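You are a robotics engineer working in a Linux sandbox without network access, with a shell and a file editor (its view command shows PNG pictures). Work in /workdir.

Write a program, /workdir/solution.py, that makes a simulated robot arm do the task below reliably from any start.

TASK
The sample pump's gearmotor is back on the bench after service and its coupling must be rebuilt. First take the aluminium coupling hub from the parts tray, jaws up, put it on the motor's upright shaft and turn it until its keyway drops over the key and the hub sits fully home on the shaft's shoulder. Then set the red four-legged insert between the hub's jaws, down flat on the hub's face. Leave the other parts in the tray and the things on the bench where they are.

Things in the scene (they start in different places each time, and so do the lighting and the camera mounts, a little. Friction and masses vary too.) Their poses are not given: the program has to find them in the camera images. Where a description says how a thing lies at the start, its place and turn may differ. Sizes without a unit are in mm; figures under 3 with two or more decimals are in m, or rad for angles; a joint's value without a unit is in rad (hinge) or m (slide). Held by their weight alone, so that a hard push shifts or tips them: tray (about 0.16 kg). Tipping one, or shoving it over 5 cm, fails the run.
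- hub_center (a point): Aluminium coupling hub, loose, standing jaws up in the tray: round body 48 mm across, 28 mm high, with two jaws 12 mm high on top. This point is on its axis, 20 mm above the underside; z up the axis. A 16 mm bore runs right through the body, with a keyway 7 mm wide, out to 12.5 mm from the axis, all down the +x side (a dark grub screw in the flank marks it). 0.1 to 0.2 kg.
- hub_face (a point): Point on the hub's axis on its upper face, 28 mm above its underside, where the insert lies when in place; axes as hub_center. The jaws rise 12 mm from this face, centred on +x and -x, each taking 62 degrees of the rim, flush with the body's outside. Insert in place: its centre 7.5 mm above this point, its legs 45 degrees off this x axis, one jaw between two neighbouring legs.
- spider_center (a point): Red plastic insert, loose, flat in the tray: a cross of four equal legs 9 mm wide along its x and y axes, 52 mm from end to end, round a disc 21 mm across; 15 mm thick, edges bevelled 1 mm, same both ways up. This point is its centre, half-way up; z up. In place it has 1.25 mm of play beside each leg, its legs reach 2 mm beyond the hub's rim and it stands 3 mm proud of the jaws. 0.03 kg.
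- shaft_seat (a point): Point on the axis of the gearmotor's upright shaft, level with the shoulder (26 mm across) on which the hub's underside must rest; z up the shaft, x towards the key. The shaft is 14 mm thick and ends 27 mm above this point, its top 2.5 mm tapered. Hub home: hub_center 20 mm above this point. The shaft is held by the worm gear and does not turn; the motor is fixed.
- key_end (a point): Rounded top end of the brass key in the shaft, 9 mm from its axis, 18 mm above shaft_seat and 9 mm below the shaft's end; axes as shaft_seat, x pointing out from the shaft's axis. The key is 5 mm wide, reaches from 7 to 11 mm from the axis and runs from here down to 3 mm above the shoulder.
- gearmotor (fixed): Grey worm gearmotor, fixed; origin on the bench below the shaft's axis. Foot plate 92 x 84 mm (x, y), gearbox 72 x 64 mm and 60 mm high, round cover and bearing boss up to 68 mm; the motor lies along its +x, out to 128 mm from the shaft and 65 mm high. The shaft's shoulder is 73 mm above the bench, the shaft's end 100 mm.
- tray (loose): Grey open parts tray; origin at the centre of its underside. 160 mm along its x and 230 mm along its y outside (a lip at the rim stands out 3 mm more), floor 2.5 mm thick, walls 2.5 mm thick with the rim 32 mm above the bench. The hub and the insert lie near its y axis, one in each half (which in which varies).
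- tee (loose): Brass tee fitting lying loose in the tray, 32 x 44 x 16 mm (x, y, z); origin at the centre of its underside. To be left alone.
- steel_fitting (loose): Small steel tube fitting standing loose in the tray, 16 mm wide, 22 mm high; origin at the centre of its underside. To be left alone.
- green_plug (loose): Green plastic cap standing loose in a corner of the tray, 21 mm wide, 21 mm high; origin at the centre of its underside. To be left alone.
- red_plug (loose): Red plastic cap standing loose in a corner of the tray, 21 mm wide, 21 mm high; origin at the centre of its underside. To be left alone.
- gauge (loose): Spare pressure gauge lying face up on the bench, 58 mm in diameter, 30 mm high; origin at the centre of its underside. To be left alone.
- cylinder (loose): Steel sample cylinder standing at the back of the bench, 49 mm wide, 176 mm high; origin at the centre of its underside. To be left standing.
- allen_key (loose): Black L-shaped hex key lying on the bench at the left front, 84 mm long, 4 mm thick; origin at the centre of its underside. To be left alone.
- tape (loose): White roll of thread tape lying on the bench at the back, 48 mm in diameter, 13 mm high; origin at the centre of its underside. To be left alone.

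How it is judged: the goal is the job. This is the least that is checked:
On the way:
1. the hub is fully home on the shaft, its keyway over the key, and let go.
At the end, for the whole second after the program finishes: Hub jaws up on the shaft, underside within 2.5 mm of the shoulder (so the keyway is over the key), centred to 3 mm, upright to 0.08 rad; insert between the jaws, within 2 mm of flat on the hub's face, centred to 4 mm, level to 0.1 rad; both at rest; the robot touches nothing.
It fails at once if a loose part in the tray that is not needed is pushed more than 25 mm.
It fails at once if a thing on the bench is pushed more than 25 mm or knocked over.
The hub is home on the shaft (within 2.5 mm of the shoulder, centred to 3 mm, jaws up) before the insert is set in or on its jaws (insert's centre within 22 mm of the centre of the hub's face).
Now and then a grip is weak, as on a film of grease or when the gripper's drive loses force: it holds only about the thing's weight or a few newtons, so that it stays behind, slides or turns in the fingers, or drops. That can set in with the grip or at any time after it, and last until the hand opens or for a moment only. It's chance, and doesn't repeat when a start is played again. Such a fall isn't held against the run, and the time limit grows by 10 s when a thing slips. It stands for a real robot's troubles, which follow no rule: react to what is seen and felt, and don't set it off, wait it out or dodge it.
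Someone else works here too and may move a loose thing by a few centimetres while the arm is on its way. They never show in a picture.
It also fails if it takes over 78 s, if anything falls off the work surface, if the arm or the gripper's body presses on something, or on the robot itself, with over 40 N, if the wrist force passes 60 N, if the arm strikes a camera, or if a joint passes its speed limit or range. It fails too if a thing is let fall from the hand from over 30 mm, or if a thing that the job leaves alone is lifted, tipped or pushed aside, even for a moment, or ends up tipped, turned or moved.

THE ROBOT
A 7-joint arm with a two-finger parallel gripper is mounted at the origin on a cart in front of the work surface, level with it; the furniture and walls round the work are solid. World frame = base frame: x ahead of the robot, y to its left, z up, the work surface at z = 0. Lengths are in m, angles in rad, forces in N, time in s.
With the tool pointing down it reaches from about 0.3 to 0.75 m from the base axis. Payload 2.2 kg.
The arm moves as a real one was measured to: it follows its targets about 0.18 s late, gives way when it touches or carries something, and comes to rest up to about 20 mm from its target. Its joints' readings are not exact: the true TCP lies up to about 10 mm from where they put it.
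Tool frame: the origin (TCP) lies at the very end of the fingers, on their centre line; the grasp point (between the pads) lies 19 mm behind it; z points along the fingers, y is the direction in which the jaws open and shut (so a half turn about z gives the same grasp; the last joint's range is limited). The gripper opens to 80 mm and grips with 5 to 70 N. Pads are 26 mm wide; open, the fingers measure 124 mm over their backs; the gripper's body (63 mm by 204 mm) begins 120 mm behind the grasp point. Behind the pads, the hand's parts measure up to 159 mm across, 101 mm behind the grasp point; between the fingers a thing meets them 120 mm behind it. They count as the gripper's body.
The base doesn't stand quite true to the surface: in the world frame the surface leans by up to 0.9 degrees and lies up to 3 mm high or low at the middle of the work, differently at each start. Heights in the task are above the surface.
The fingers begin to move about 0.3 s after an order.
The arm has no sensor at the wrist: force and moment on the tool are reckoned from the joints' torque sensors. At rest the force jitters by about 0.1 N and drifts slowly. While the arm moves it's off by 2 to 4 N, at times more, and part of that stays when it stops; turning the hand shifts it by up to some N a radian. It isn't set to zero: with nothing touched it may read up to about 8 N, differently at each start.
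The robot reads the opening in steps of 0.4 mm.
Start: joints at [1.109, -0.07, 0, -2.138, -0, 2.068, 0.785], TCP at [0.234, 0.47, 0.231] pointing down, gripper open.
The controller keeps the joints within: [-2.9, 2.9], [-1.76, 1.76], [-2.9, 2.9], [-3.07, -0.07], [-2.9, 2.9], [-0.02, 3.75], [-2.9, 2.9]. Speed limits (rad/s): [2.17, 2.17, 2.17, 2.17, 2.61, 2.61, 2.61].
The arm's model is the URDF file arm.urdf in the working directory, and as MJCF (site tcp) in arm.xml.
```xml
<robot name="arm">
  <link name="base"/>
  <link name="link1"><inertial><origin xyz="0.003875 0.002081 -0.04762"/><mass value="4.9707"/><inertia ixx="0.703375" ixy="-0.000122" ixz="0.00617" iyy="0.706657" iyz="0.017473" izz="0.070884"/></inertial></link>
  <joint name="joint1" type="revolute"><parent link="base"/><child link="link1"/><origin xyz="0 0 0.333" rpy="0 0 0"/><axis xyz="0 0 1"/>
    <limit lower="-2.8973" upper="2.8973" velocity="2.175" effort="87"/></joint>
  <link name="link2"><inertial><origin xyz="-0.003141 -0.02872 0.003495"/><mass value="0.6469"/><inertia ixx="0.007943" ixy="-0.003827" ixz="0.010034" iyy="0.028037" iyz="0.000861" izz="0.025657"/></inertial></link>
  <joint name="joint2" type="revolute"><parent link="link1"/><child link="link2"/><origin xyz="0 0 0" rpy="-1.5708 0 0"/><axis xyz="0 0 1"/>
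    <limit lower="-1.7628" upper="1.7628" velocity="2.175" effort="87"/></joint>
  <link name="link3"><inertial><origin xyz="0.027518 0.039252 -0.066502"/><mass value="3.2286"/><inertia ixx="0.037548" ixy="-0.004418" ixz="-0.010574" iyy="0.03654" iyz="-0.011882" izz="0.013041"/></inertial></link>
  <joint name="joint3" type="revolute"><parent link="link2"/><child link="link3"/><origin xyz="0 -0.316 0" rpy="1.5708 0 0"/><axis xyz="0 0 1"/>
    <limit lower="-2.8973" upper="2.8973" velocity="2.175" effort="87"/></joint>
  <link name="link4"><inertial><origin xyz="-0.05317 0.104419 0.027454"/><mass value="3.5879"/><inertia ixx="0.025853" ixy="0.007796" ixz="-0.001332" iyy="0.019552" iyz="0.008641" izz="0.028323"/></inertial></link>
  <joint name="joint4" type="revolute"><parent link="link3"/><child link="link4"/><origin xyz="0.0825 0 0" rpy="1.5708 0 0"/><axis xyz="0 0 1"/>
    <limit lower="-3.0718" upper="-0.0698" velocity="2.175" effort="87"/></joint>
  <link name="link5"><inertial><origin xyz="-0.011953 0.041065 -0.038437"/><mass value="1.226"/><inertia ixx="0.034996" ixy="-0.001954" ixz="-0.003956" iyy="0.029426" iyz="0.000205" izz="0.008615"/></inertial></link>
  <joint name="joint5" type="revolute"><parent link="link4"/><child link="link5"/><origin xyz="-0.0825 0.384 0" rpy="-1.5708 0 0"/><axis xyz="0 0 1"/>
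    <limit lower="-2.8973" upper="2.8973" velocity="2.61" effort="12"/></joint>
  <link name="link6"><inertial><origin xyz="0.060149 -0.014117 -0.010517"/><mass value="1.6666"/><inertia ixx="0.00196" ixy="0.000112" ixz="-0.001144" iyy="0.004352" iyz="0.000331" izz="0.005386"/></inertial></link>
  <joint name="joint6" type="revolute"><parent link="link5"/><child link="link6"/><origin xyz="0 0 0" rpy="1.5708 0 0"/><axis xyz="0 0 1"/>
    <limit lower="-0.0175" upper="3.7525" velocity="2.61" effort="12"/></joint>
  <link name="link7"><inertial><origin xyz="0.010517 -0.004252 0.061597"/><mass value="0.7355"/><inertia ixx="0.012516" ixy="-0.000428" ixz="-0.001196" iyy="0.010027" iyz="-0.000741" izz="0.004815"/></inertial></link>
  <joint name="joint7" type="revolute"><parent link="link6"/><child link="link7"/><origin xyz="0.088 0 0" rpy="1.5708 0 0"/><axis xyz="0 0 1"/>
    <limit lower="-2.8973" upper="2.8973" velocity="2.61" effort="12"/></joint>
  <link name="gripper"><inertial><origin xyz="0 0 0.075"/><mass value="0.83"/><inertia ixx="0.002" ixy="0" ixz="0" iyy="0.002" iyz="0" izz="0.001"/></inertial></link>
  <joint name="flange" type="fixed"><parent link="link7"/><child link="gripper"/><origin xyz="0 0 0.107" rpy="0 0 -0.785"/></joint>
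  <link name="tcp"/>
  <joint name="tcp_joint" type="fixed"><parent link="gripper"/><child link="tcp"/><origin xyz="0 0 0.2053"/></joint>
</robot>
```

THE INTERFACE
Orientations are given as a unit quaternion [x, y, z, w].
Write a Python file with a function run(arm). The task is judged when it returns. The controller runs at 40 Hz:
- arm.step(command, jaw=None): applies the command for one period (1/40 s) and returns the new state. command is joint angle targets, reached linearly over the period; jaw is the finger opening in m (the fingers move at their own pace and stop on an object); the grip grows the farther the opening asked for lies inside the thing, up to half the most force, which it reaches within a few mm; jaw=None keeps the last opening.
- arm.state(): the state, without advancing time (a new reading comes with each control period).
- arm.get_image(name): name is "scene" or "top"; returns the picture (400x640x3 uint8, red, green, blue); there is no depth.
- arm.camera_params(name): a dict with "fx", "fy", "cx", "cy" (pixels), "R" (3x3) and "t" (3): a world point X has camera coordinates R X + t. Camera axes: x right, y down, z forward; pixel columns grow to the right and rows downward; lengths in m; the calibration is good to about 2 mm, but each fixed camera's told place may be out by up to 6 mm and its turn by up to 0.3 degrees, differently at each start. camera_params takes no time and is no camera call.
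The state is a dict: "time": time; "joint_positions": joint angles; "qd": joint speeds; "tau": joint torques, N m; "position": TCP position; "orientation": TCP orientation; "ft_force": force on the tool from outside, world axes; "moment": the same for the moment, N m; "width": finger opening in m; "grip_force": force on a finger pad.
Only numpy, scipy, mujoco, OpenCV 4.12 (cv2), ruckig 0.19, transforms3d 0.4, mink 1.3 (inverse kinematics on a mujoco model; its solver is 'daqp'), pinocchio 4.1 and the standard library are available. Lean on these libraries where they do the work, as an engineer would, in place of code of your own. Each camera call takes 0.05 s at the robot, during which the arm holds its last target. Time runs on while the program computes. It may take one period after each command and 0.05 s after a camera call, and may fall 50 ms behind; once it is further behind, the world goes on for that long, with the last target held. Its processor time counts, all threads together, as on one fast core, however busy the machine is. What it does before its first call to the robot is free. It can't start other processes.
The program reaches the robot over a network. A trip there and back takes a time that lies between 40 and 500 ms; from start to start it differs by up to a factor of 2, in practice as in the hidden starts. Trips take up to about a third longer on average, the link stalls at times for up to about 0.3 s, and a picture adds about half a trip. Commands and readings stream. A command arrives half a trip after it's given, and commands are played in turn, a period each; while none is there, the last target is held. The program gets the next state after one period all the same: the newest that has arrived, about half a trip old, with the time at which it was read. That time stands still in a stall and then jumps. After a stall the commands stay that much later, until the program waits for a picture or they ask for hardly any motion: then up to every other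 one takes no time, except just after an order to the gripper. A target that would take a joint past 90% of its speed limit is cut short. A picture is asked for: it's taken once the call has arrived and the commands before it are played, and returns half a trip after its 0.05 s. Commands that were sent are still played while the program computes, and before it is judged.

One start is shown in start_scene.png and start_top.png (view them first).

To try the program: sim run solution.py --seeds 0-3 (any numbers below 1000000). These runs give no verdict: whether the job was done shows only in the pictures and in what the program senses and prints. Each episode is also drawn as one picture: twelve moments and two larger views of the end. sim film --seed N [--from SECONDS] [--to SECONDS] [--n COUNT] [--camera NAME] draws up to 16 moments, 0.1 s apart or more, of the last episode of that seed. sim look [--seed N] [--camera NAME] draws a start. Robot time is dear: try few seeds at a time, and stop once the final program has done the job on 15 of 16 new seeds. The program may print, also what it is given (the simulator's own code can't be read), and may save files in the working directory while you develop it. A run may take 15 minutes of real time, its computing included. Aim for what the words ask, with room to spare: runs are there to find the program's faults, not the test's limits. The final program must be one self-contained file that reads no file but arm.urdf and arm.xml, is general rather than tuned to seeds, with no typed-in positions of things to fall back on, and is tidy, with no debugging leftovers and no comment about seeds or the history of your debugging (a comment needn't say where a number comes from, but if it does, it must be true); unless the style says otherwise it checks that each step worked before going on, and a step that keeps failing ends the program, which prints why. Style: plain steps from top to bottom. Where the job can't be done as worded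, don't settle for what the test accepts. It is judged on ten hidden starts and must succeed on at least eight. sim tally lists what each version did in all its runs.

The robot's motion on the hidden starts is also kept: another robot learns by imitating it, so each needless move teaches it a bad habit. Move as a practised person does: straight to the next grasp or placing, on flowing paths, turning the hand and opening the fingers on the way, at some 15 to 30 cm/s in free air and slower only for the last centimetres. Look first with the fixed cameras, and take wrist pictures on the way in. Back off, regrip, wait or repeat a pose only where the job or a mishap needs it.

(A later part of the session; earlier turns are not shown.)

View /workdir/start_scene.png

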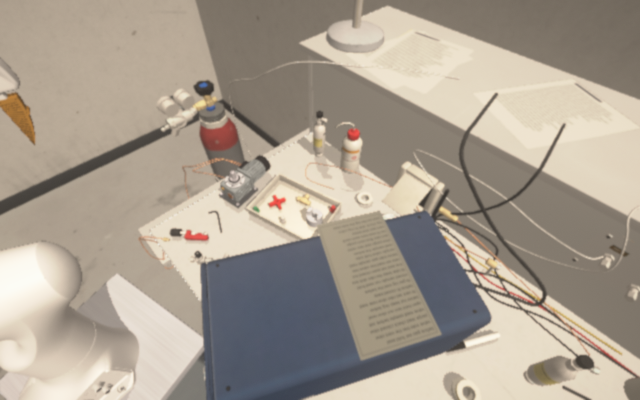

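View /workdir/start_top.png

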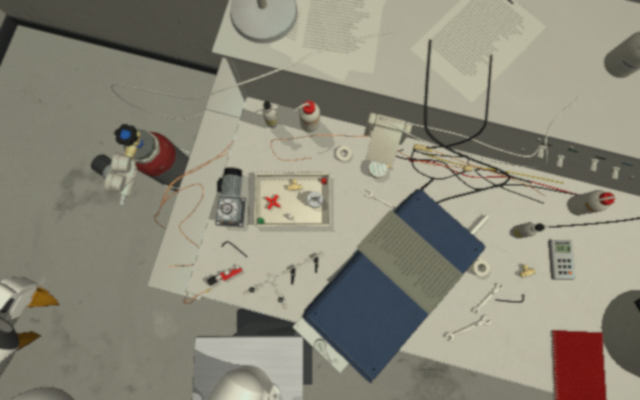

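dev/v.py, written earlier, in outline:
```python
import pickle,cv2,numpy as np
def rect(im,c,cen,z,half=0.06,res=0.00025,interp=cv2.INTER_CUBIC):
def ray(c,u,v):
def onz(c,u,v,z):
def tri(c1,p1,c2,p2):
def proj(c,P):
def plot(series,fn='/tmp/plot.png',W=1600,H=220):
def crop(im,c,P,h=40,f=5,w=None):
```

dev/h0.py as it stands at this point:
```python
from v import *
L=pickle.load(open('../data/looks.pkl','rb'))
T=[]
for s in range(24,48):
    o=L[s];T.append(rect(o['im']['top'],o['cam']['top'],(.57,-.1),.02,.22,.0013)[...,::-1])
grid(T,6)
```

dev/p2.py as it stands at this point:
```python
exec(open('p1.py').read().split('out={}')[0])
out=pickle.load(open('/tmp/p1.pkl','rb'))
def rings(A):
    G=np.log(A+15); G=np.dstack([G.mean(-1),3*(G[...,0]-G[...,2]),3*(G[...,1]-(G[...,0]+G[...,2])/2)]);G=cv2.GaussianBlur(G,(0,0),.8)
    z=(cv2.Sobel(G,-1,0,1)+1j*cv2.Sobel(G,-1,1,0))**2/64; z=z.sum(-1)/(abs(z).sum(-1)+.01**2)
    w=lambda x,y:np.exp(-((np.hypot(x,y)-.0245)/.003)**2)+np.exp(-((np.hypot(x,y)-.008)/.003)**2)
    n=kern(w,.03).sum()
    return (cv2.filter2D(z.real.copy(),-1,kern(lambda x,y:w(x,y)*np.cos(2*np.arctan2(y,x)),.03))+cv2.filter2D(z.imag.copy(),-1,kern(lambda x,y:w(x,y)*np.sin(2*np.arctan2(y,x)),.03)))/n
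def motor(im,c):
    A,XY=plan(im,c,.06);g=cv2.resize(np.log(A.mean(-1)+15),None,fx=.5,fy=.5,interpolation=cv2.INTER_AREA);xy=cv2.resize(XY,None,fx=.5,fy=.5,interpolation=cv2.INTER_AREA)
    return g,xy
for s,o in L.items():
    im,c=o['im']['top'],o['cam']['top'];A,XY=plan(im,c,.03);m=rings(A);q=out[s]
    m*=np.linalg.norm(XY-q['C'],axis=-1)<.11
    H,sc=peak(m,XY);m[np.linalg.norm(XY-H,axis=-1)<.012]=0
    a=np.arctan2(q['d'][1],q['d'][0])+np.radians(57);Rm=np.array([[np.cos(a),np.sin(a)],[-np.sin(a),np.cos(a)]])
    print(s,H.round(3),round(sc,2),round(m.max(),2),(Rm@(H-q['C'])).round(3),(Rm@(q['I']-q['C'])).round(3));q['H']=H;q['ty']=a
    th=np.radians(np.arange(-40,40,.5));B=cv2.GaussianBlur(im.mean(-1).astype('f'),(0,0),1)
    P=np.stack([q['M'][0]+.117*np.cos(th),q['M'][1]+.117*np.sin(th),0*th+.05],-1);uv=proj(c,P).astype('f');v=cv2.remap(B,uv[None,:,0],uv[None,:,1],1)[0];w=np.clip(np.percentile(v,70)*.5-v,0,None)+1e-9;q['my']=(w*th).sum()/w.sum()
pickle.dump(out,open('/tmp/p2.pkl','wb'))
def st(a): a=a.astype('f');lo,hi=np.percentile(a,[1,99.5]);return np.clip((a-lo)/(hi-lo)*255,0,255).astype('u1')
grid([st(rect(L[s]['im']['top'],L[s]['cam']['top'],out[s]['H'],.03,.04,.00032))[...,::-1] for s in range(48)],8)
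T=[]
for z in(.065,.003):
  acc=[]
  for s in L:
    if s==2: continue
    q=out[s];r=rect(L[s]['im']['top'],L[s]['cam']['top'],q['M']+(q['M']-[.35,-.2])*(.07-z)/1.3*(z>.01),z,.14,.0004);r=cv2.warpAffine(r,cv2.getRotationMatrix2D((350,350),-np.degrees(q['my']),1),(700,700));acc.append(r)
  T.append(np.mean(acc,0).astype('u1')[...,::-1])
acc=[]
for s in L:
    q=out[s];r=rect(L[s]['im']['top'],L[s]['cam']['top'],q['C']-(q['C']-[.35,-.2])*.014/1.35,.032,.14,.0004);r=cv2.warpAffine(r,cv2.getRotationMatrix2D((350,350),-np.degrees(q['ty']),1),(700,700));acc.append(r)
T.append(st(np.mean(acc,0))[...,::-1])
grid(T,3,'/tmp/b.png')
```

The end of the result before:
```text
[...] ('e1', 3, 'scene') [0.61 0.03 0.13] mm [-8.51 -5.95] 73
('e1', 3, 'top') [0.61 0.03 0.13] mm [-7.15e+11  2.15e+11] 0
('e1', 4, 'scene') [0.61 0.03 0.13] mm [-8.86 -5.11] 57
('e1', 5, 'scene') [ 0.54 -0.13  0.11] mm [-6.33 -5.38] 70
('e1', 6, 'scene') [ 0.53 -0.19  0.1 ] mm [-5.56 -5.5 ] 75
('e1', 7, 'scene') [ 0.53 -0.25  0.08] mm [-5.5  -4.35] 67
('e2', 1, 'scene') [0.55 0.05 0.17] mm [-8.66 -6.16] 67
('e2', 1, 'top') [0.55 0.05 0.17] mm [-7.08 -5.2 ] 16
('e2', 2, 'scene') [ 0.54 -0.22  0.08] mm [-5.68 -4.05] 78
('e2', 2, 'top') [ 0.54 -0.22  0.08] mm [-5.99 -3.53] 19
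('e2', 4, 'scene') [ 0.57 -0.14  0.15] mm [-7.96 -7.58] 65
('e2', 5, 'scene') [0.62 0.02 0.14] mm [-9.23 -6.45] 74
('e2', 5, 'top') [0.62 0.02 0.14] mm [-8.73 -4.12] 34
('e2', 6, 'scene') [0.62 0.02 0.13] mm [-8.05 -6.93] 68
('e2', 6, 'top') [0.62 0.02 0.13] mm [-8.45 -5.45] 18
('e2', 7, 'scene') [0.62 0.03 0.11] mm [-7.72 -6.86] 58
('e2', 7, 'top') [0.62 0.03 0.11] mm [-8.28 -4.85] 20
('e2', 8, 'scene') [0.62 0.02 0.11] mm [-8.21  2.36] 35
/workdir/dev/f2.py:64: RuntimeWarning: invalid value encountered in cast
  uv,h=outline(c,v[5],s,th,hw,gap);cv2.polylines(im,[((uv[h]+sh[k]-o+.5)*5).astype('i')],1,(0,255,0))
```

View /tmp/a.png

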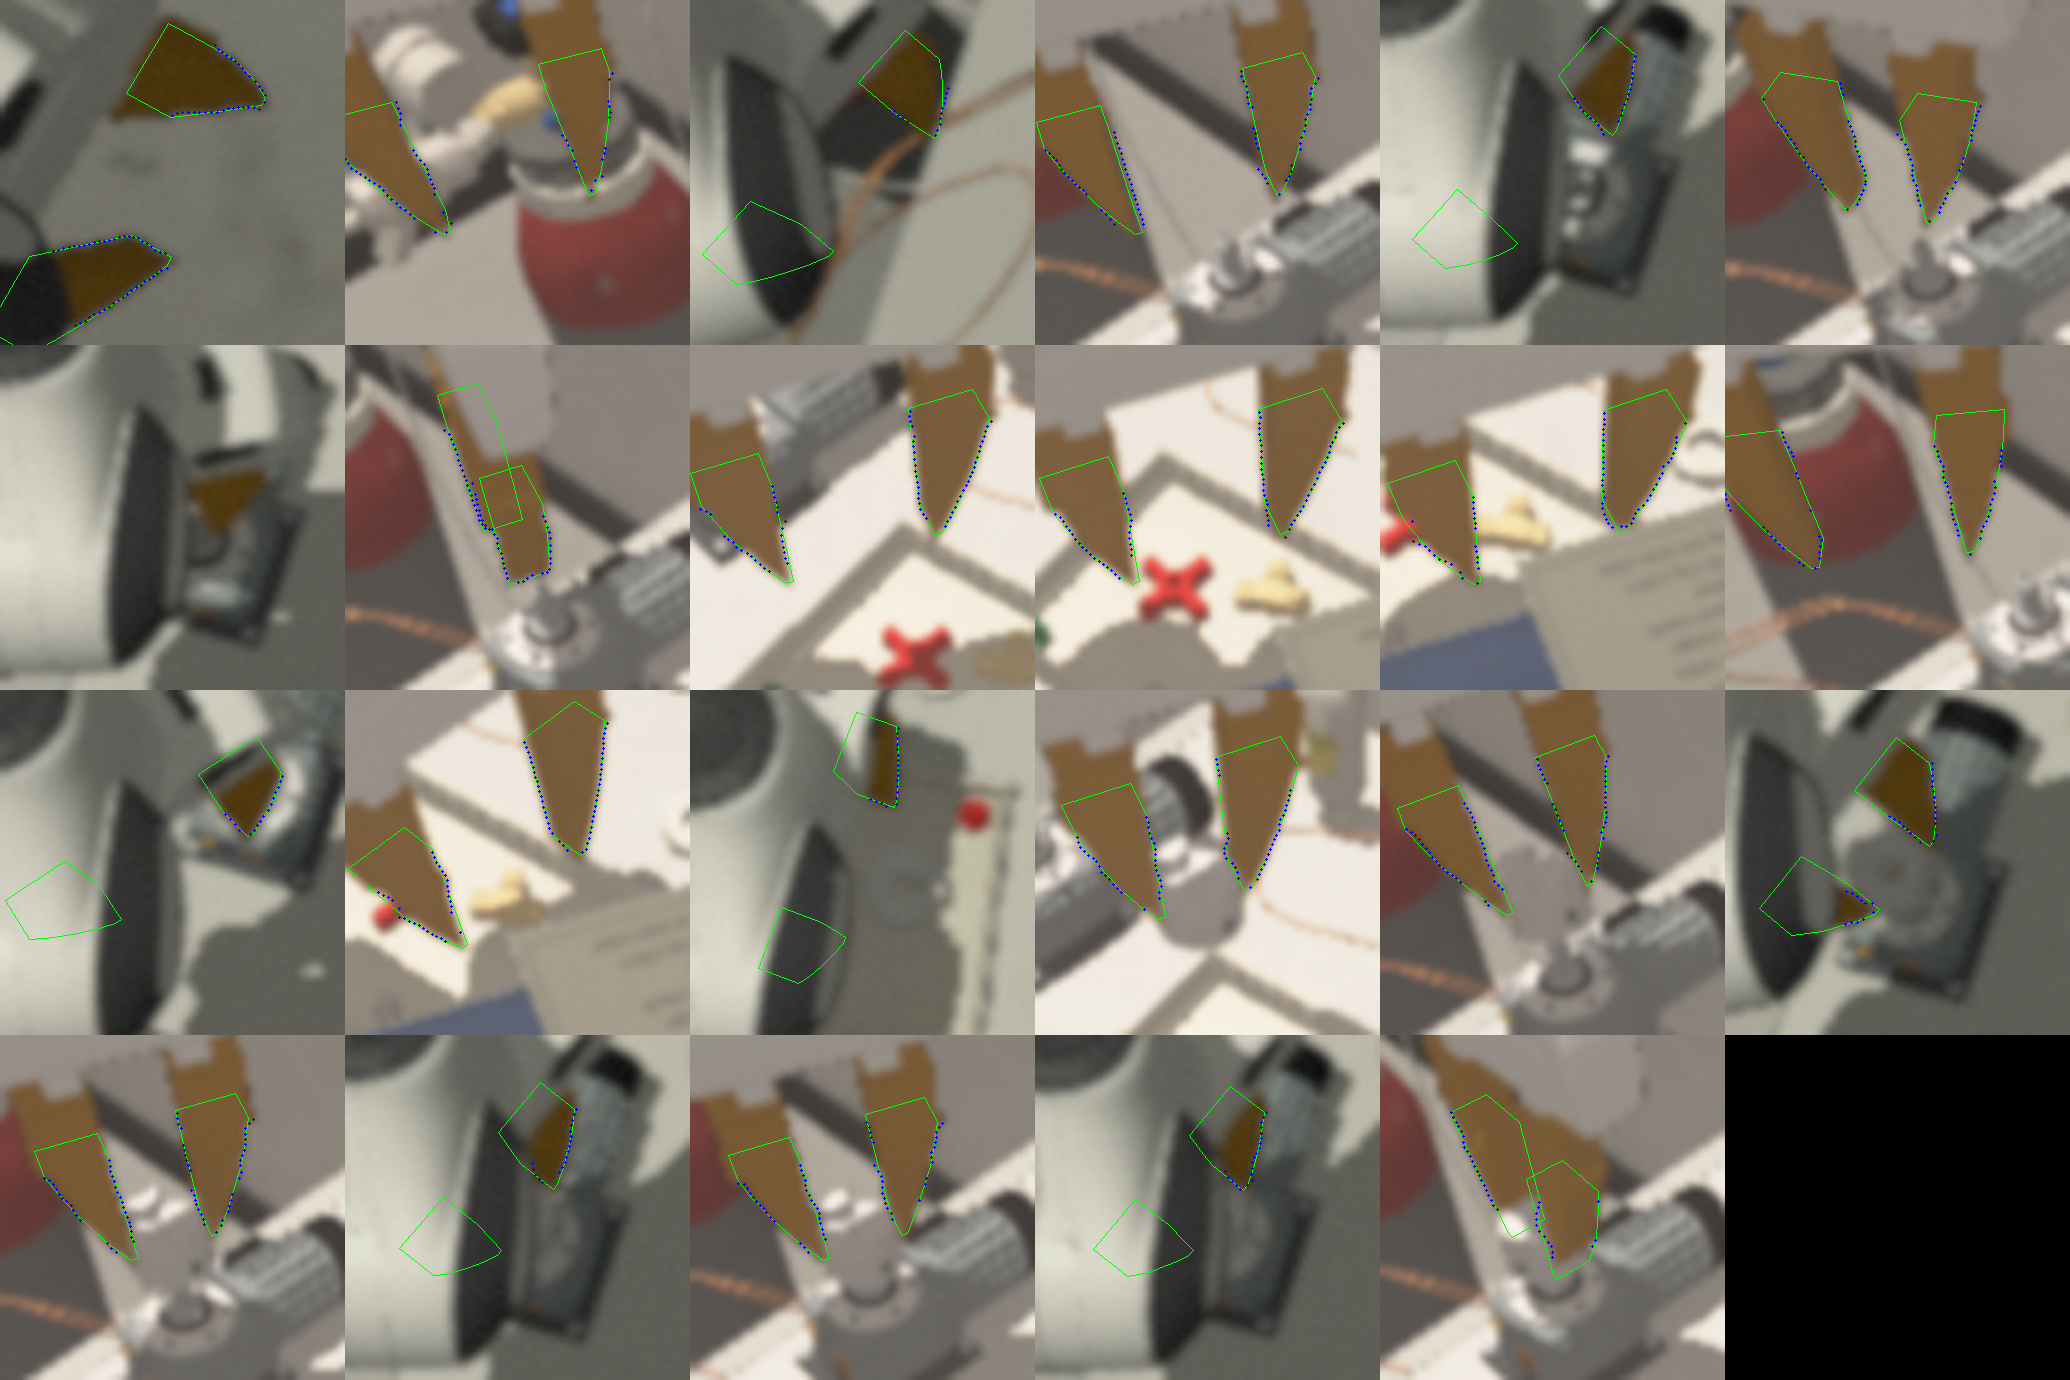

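```bash
cd /workdir/dev; cat > rs.py <<'E'
import numpy as np, cv2
cv2.setNumThreads(1)
FINE=5
class Cam:
    def __init__(s,c,blur):
        s.R,s.t=np.array(c['R']),np.array(c['t']); s.f=np.array([c['fx'],c['fy']]); s.c=np.array([c['cx'],c['cy']]); s.origin=-s.R.T@s.t; s.blur=blur
    def project(s,P):
        P=np.asarray(P)@s.R.T+s.t; return P[...,:2]/P[...,2:]*s.f+s.c
def turn(a):
    c,s=np.cos(a),np.sin(a); return np.array([[c,-s,0],[s,c,0],[0,0,1]])
def arc(r,a=0,b=360,n=24,end=False):
    t=np.radians(np.linspace(a,b,n,endpoint=end)); return r*np.c_[np.cos(t),np.sin(t)]
def at(xy,z): return np.c_[xy,np.full(len(xy),z)]
class Sketch:
    """faces painted back to front; each face carries a row of weights on unknown colours"""
    def __init__(s,patch,pos,yaw,R=None):
        s.p=patch; R=turn(yaw) if R is None else R; cam=patch.cam
        s.A=(cam.R@R).T*1e-3; s.b=cam.R@pos+cam.t; s.eye=R.T@(cam.origin-pos); s.eye/=np.linalg.norm(s.eye); s.R=R
        s.lab=np.zeros((patch.n*FINE,)*2,'u1'); s.rows=[{'ground':1}]
    def px(s,P):
        P=P@s.A+s.b; cam=s.p.cam
        return np.rint(((P[...,:2]/P[...,2:]*cam.f+cam.c-s.p.corner+.5)*FINE-.5)*16).astype(np.int32)
    def fill(s,polys,**w):
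        cv2.fillPoly(s.lab,[s.px(p) for p in polys],len(s.rows),8,4); s.rows.append(w)
    def hull(s,P,**w):
        cv2.fillConvexPoly(s.lab,cv2.convexHull(s.px(P)),len(s.rows),8,4); s.rows.append(w)
    def walls(s,xy,z0,z1,shade):
        nx=np.roll(xy,-1,0); d=nx-xy; n=np.c_[d[:,1],-d[:,0]]/np.linalg.norm(d,axis=1)[:,None]
        Q=s.px(np.stack([at(xy,z0),at(nx,z0),at(nx,z1),at(xy,z1)],1))
        for i in np.argsort((xy+nx)@s.eye[:2]):
            if n[i]@s.eye[:2]>0:
                cv2.fillConvexPoly(s.lab,Q[i],len(s.rows),8,4); s.rows.append(shade(n[i]))
class Patch:
    def __init__(s,cam,im,centre,radius,gamma=1):
        s.cam=cam; uv=cam.project(centre); r=radius*cam.f[0]/(cam.R@centre+cam.t)[2]; h=int(r)+3; s.n=2*h+1; s.corner=np.rint(uv)-h
        s.im=255*(cv2.getRectSubPix(im,(s.n,s.n),tuple(np.rint(uv))).astype('f')/255)**gamma
        g=np.mgrid[:s.n,:s.n]; s.d=np.stack([g[1],g[0]],-1)+s.corner-uv; s.mask=np.linalg.norm(s.d,axis=-1)<r; s.y=s.im[s.mask]; s.d=s.d[s.mask]/r; s.w=np.ones(len(s.y))
    def layers(s,sk):
        keys=sorted({k for r in sk.rows for k in r}); W=np.array([[r.get(k,0) for k in keys] for r in sk.rows],'f')
        C=cv2.resize(W[sk.lab],(s.n,s.n),interpolation=cv2.INTER_AREA)
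        return cv2.GaussianBlur(C,(0,0),s.cam.blur)[s.mask],keys
    def residual(s,sk):
        C,keys=s.layers(sk); C=np.c_[C,s.d*C[:,[keys.index('ground')]]]; Cw=C*s.w[:,None]
        col=np.linalg.solve(Cw.T@Cw+1e-2*np.eye(C.shape[1]),Cw.T@((s.y-s.y.mean(0))*s.w[:,None])); s.col=dict(zip(keys,col+s.y.mean(0)))
        s.pred=C@col+s.y.mean(0); return s.y-s.pred
def fit(patches,draw,x,steps,iters=4,free=None,scale=6.):
    x=np.array(x,float); steps=np.array(steps,float); free=range(len(x)) if free is None else free
    res=lambda x:[p.residual(draw(p,x)) for p in patches]
    flat=lambda R:np.concatenate([(r*p.w[:,None]).ravel() for r,p in zip(R,patches)])
    for it in range(iters):
        R=res(x)
        for r,p in zip(R,patches): p.w=(1+(r**2).mean(1)/scale**2)**-.5
        R=res(x); E=np.eye(len(x))[list(free)]*steps
        J=np.stack([flat(res(x+e))-flat(res(x-e)) for e in E],1)/2; H=J.T@J
        x=x-np.clip(np.linalg.solve(H+np.eye(len(E))*20,J.T@flat(R)),-3,3)@E
    return x,cost(res(x),scale)
def cost(R,scale=6.): return sum(np.log1p((r**2).mean(1)/scale**2).sum() for r in R)
G=dict(inner=12.5,screw=14.)
def jaw():
    a=45-np.degrees(np.arcsin(5.75/G['inner'])); return np.r_[arc(24,-31,31,6,True),arc(G['inner'],a,-a,3,True)]
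RIM=arc(24,n=32); BORE=np.r_[arc(8,334,26,13,True),[[12.5,3.5],[12.5,-3.5]]]
def draw_hub(p,x,z0):
    k=Sketch(p,np.array([x[0],x[1],z0]),x[2]); sun=(k.R.T@[x[3],x[4],0])[:2]; JAW=jaw(); jaws=sorted([JAW,-JAW],key=lambda j:j[0]@k.eye[:2])
    side=lambda n:dict(side=1,lit=max(0,n@sun)/(np.hypot(*sun)+.1),facing=n@k.eye[:2])
    k.hull(at(np.r_[RIM,RIM-28*sun],0),shadow=1)
    for j in jaws: k.hull(at(np.r_[j-28*sun,j-40*sun],0),shadow=1)
    if 28*np.hypot(*sun)<16:
        _,lit=cv2.intersectConvexConvex(arc(8).astype('f'),(arc(8)-28*sun).astype('f'))
        if lit is not None: k.fill([at(lit[:,0],0)],ground=1)
    k.walls(BORE,0,28,lambda n:dict(bore=1))
    k.walls(RIM,0,28,side)
    if k.eye[0]>0.02: k.fill([np.c_[np.full(8,24),arc(3,n=8)+[0,G['screw']]]],side=1,screw=1)
    k.fill([at(RIM,28),at(BORE,28)],face=1)
    face=k.lab==len(k.rows)-1; keep=k.lab.copy()
    for j in jaws: k.hull(at(np.r_[j,j-12*sun],28),dim=1)
    k.lab=np.where(face,k.lab,keep)
    for j in jaws: k.walls(j,28,40,side); k.fill([at(j,40)],face=1)
    return k
SUNS=np.r_[[[0,0]],arc(.15,n=6),arc(.4,n=8),arc(.8,n=10),arc(1.3,n=12)]
def fit_hub(p,xy,z0,sun=None):
    draw=lambda p,x:draw_hub(p,x,z0); c=lambda x:cost([p.residual(draw(p,x))])
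    st=[.0007,.0007,.06,.05,.05]
    x=min(([*xy,0,*s] for s in SUNS),key=c)
    x,_=fit([p],draw,x,st,2,[0,1,3,4])
    ys=np.arange(0,2*np.pi,np.pi/9); cs=np.array([c([*x[:2],y,*x[3:]]) for y in ys]); x[2]=ys[cs.argmin()]
    x,c0=fit([p],draw,x,st,3)
    y,c1=fit([p],draw,x+[0,0,np.pi,0,0],st,2,[0,1,2])
    return (x,c0,c1) if c0<c1 else (y,c1,c0)
E
cat > p3.py <<'E'
import os; os.environ['OMP_NUM_THREADS']='1'; os.environ['OPENBLAS_NUM_THREADS']='1'
from v import *; from rs import *; import rs,time,sys
from multiprocessing import Pool
np.set_printoptions(precision=2,suppress=True,linewidth=150)
L=pickle.load(open('../data/looks.pkl','rb'));out=pickle.load(open('/tmp/p2.pkl','rb'))
def pair(p):
    a=p.im.copy();b=a*0+a.mean();b[p.mask]=p.pred;lo,hi=np.percentile(a,[0,100]);return cv2.resize(np.clip((np.vstack([a,b])-lo)/(hi-lo)*255,0,255).astype('u1'),(160,320),interpolation=cv2.INTER_CUBIC)[...,::-1]
def one(s):
    o=L[s];t=time.time();cam=Cam(o['cam']['top'],1.1);H=out[s]['H'];p=Patch(cam,o['im']['top'],np.r_[H,.025],.036)
    x,c0,c1=fit_hub(p,H,.0025);t=time.time()-t;p.residual(draw_hub(p,x,.0025));r=[x,c0,c1,t,pair(p),None]
    if H[1]>out[s]['I'][1]:
        cam=Cam(o['cam']['scene'],.9);best=None
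        for dx in np.arange(-.021,.022,.003):
          for dy in np.arange(-.021,.022,.003):
            p=Patch(cam,o['im']['scene'],np.r_[x[0]+dx,x[1]+dy,.022],.036);xx=x+[dx,dy,0,0,0];c=(p.residual(draw_hub(p,xx,.0025))**2).mean()/p.y.var(0).mean()
            if best is None or c<best[0]: best=(c,xx,p)
        p=best[2];y,d0,d1=fit_hub(p,best[1][:2],.0025);p.residual(draw_hub(p,y,.0025));r[5]=(y,d0,d1,pair(p))
    return r
if __name__=='__main__':
  R=Pool(4).map(one,range(48));pickle.dump(R,open('/tmp/p3.pkl','wb'))
  for s,(x,c0,c1,t,_,q) in enumerate(R):
    print(s,round(np.degrees(x[2])%360),x[3:],round(c0),round(c1-c0,1),round(t,2),'' if q is None else ('scene',round((np.degrees(q[0][2]-x[2])+180)%360-180,1),q[0][3:],round(q[1]),round(q[2]-q[1],1)))
  grid([r[4] for r in R],12);grid([r[5][3] for r in R if r[5]],12,'/tmp/b.png')
E
python p3.py
```

View /tmp/a.png

View /tmp/b.png

```text
0 268 [-0.04  0.18] 106 15.5 0.25 
1 198 [ 0.11 -0.17] 108 7.3 0.2 ('scene', np.float64(1.3), array([ 0.08, -0.15]), 269, np.float64(1.6))
2 94 [-0.    0.48] 114 15.2 0.2 
3 207 [-0.25  0.08] 118 31.7 0.22 ('scene', np.float64(-3.0), array([-0.32,  0.83]), 406, np.float64(7.3))
4 337 [ 0.18 -0.09] 103 18.2 0.21 ('scene', np.float64(-3.9), array([0.2, 0. ]), 346, np.float64(15.7))
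5 171 [-0.08 -0.15] 156 28.7 0.2 
6 234 [0.08 0.03] 112 13.3 0.25 ('scene', np.float64(5.9), array([ 0.12, -0.03]), 318, np.float64(53.3))
7 56 [ 0.67 -1.3 ] 94 14.9 0.2 ('scene', np.float64(-175.7), array([ 0.74, -1.04]), 279, np.float64(4.0))
8 181 [-0.04 -0.24] 106 3.5 0.21 ('scene', np.float64(179.7), array([0.04, 0.04]), 216, np.float64(10.6))
9 140 [0.24 0.02] 137 19.7 0.22 
10 161 [-0.16 -0.12] 133 55.9 0.2 ('scene', np.float64(-1.0), array([-1.44,  0.01]), 378, np.float64(21.2))
11 145 [0.6  0.53] 99 37.7 0.19 ('scene', np.float64(-3.2), array([0.65, 0.56]), 417, np.float64(12.5))
12 40 [-0.07 -0.16] 105 23.4 0.21 
13 204 [0.31 0.1 ] 169 14.1 0.2 
14 205 [-0.2  -0.11] 149 26.7 0.21 ('scene', np.float64(1.8), array([ 0.48, -1.01]), 283, np.float64(13.7))
15 188 [-0.   -0.24] 108 34.4 0.2 ('scene', np.float64(-1.3), array([-0.09, -0.23]), 320, np.float64(17.1))
16 227 [ 0.08 -0.09] 151 68.6 0.21 
17 223 [0.16 0.02] 114 30.7 0.21 ('scene', np.float64(0.7), array([ 0.7 , -1.23]), 457, np.float64(12.8))
18 226 [-0.17  0.01] 161 29.1 0.2 ('scene', np.float64(9.8), array([ 0.77, -1.31]), 317, np.float64(30.5))
19 246 [0.04 0.05] 137 15.1 0.23 ('scene', np.float64(-0.4), array([ 0.99, -1.1 ]), 389, np.float64(24.8))
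20 167 [-0.46 -1.13] 391 20.2 0.19 
21 290 [ 0.49 -1.14] 263 16.1 0.19 
22 135 [-0.12  0.1 ] 166 24.5 0.22 ('scene', np.float64(-0.5), array([-0.01, -0.14]), 257, np.float64(51.1))
23 185 [0.2  0.81] 176 5.7 0.2 
24 97 [-0.22 -0.05] 269 21.1 0.2 
25 80 [0.62 0.03] 262 37.9 0.22 ('scene', np.float64(-5.0), array([0.89, 0.03]), 387, np.float64(11.1))
26 145 [-0.16  0.04] 133 1.2 0.23 ('scene', np.float64(175.7), array([0.11, 0.05]), 342, np.float64(20.1))
27 359 [ 0.06 -0.25] 104 10.1 0.21 
28 355 [ 0.91 -0.6 ] 211 22.6 0.2 
29 294 [-0.16  0.  ] 79 41.3 0.21 ('scene', np.float64(2.2), array([-0.04,  0.1 ]), 301, np.float64(37.9))
30 126 [ 0.08 -0.54] 132 14.7 0.22 
31 279 [ 0.18 -0.2 ] 190 41.9 0.27 ('scene', np.float64(0.2), array([ 0.14, -0.17]), 306, np.float64(21.6))
32 67 [ 0.27 -0.3 ] 268 2.3 0.21 ('scene', np.float64(-172.1), array([0.04, 0.04]), 290, np.float64(20.8))
33 135 [-0.02 -0.95] 199 27.1 0.22 ('scene', np.float64(4.4), array([-0.07, -0.59]), 238, np.float64(19.6))
34 215 [ 0.03 -0.18] 116 57.6 0.21 ('scene', np.float64(3.1), array([-0.83,  0.96]), 294, np.float64(30.4))
35 234 [-0.13  0.19] 102 33.2 0.22 ('scene', np.float64(177.9), array([-0.1 ,  0.11]), 348, np.float64(6.0))
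36 334 [ 0.17 -0.05] 148 0.6 0.23 
37 296 [-0.01  0.18] 138 0.6 0.21 
38 233 [0.02 0.37] 166 2.5 0.21 ('scene', np.float64(175.2), array([ 0.68, -1.1 ]), 390, np.float64(27.3))
39 9 [-0.22  0.11] 117 3.7 0.21 ('scene', np.float64(-172.5), array([0.06, 0.01]), 349, np.float64(23.2))
40 145 [0.05 0.15] 217 15.9 0.21 
41 226 [-0.85  0.69] 136 46.8 0.2 
42 305 [0.29 0.01] 180 14.7 0.21 ('scene', np.float64(-0.3), array([ 0.2 , -0.02]), 323, np.float64(51.2))
43 241 [-0.15 -0.12] 121 23.8 0.24 ('scene', np.float64(-0.4), array([ 0.74, -1.28]), 273, np.float64(38.8))
44 241 [ 1.05 -0.48] 240 65.9 0.21 
45 14 [0.65 0.58] 245 14.1 0.22 ('scene', np.float64(2.9), array([0.62, 0.5 ]), 505, np.float64(4.1))
46 157 [-0.18 -0.12] 93 46.6 0.24 
47 43 [ 1.   -1.01] 145 22.1 0.19
```

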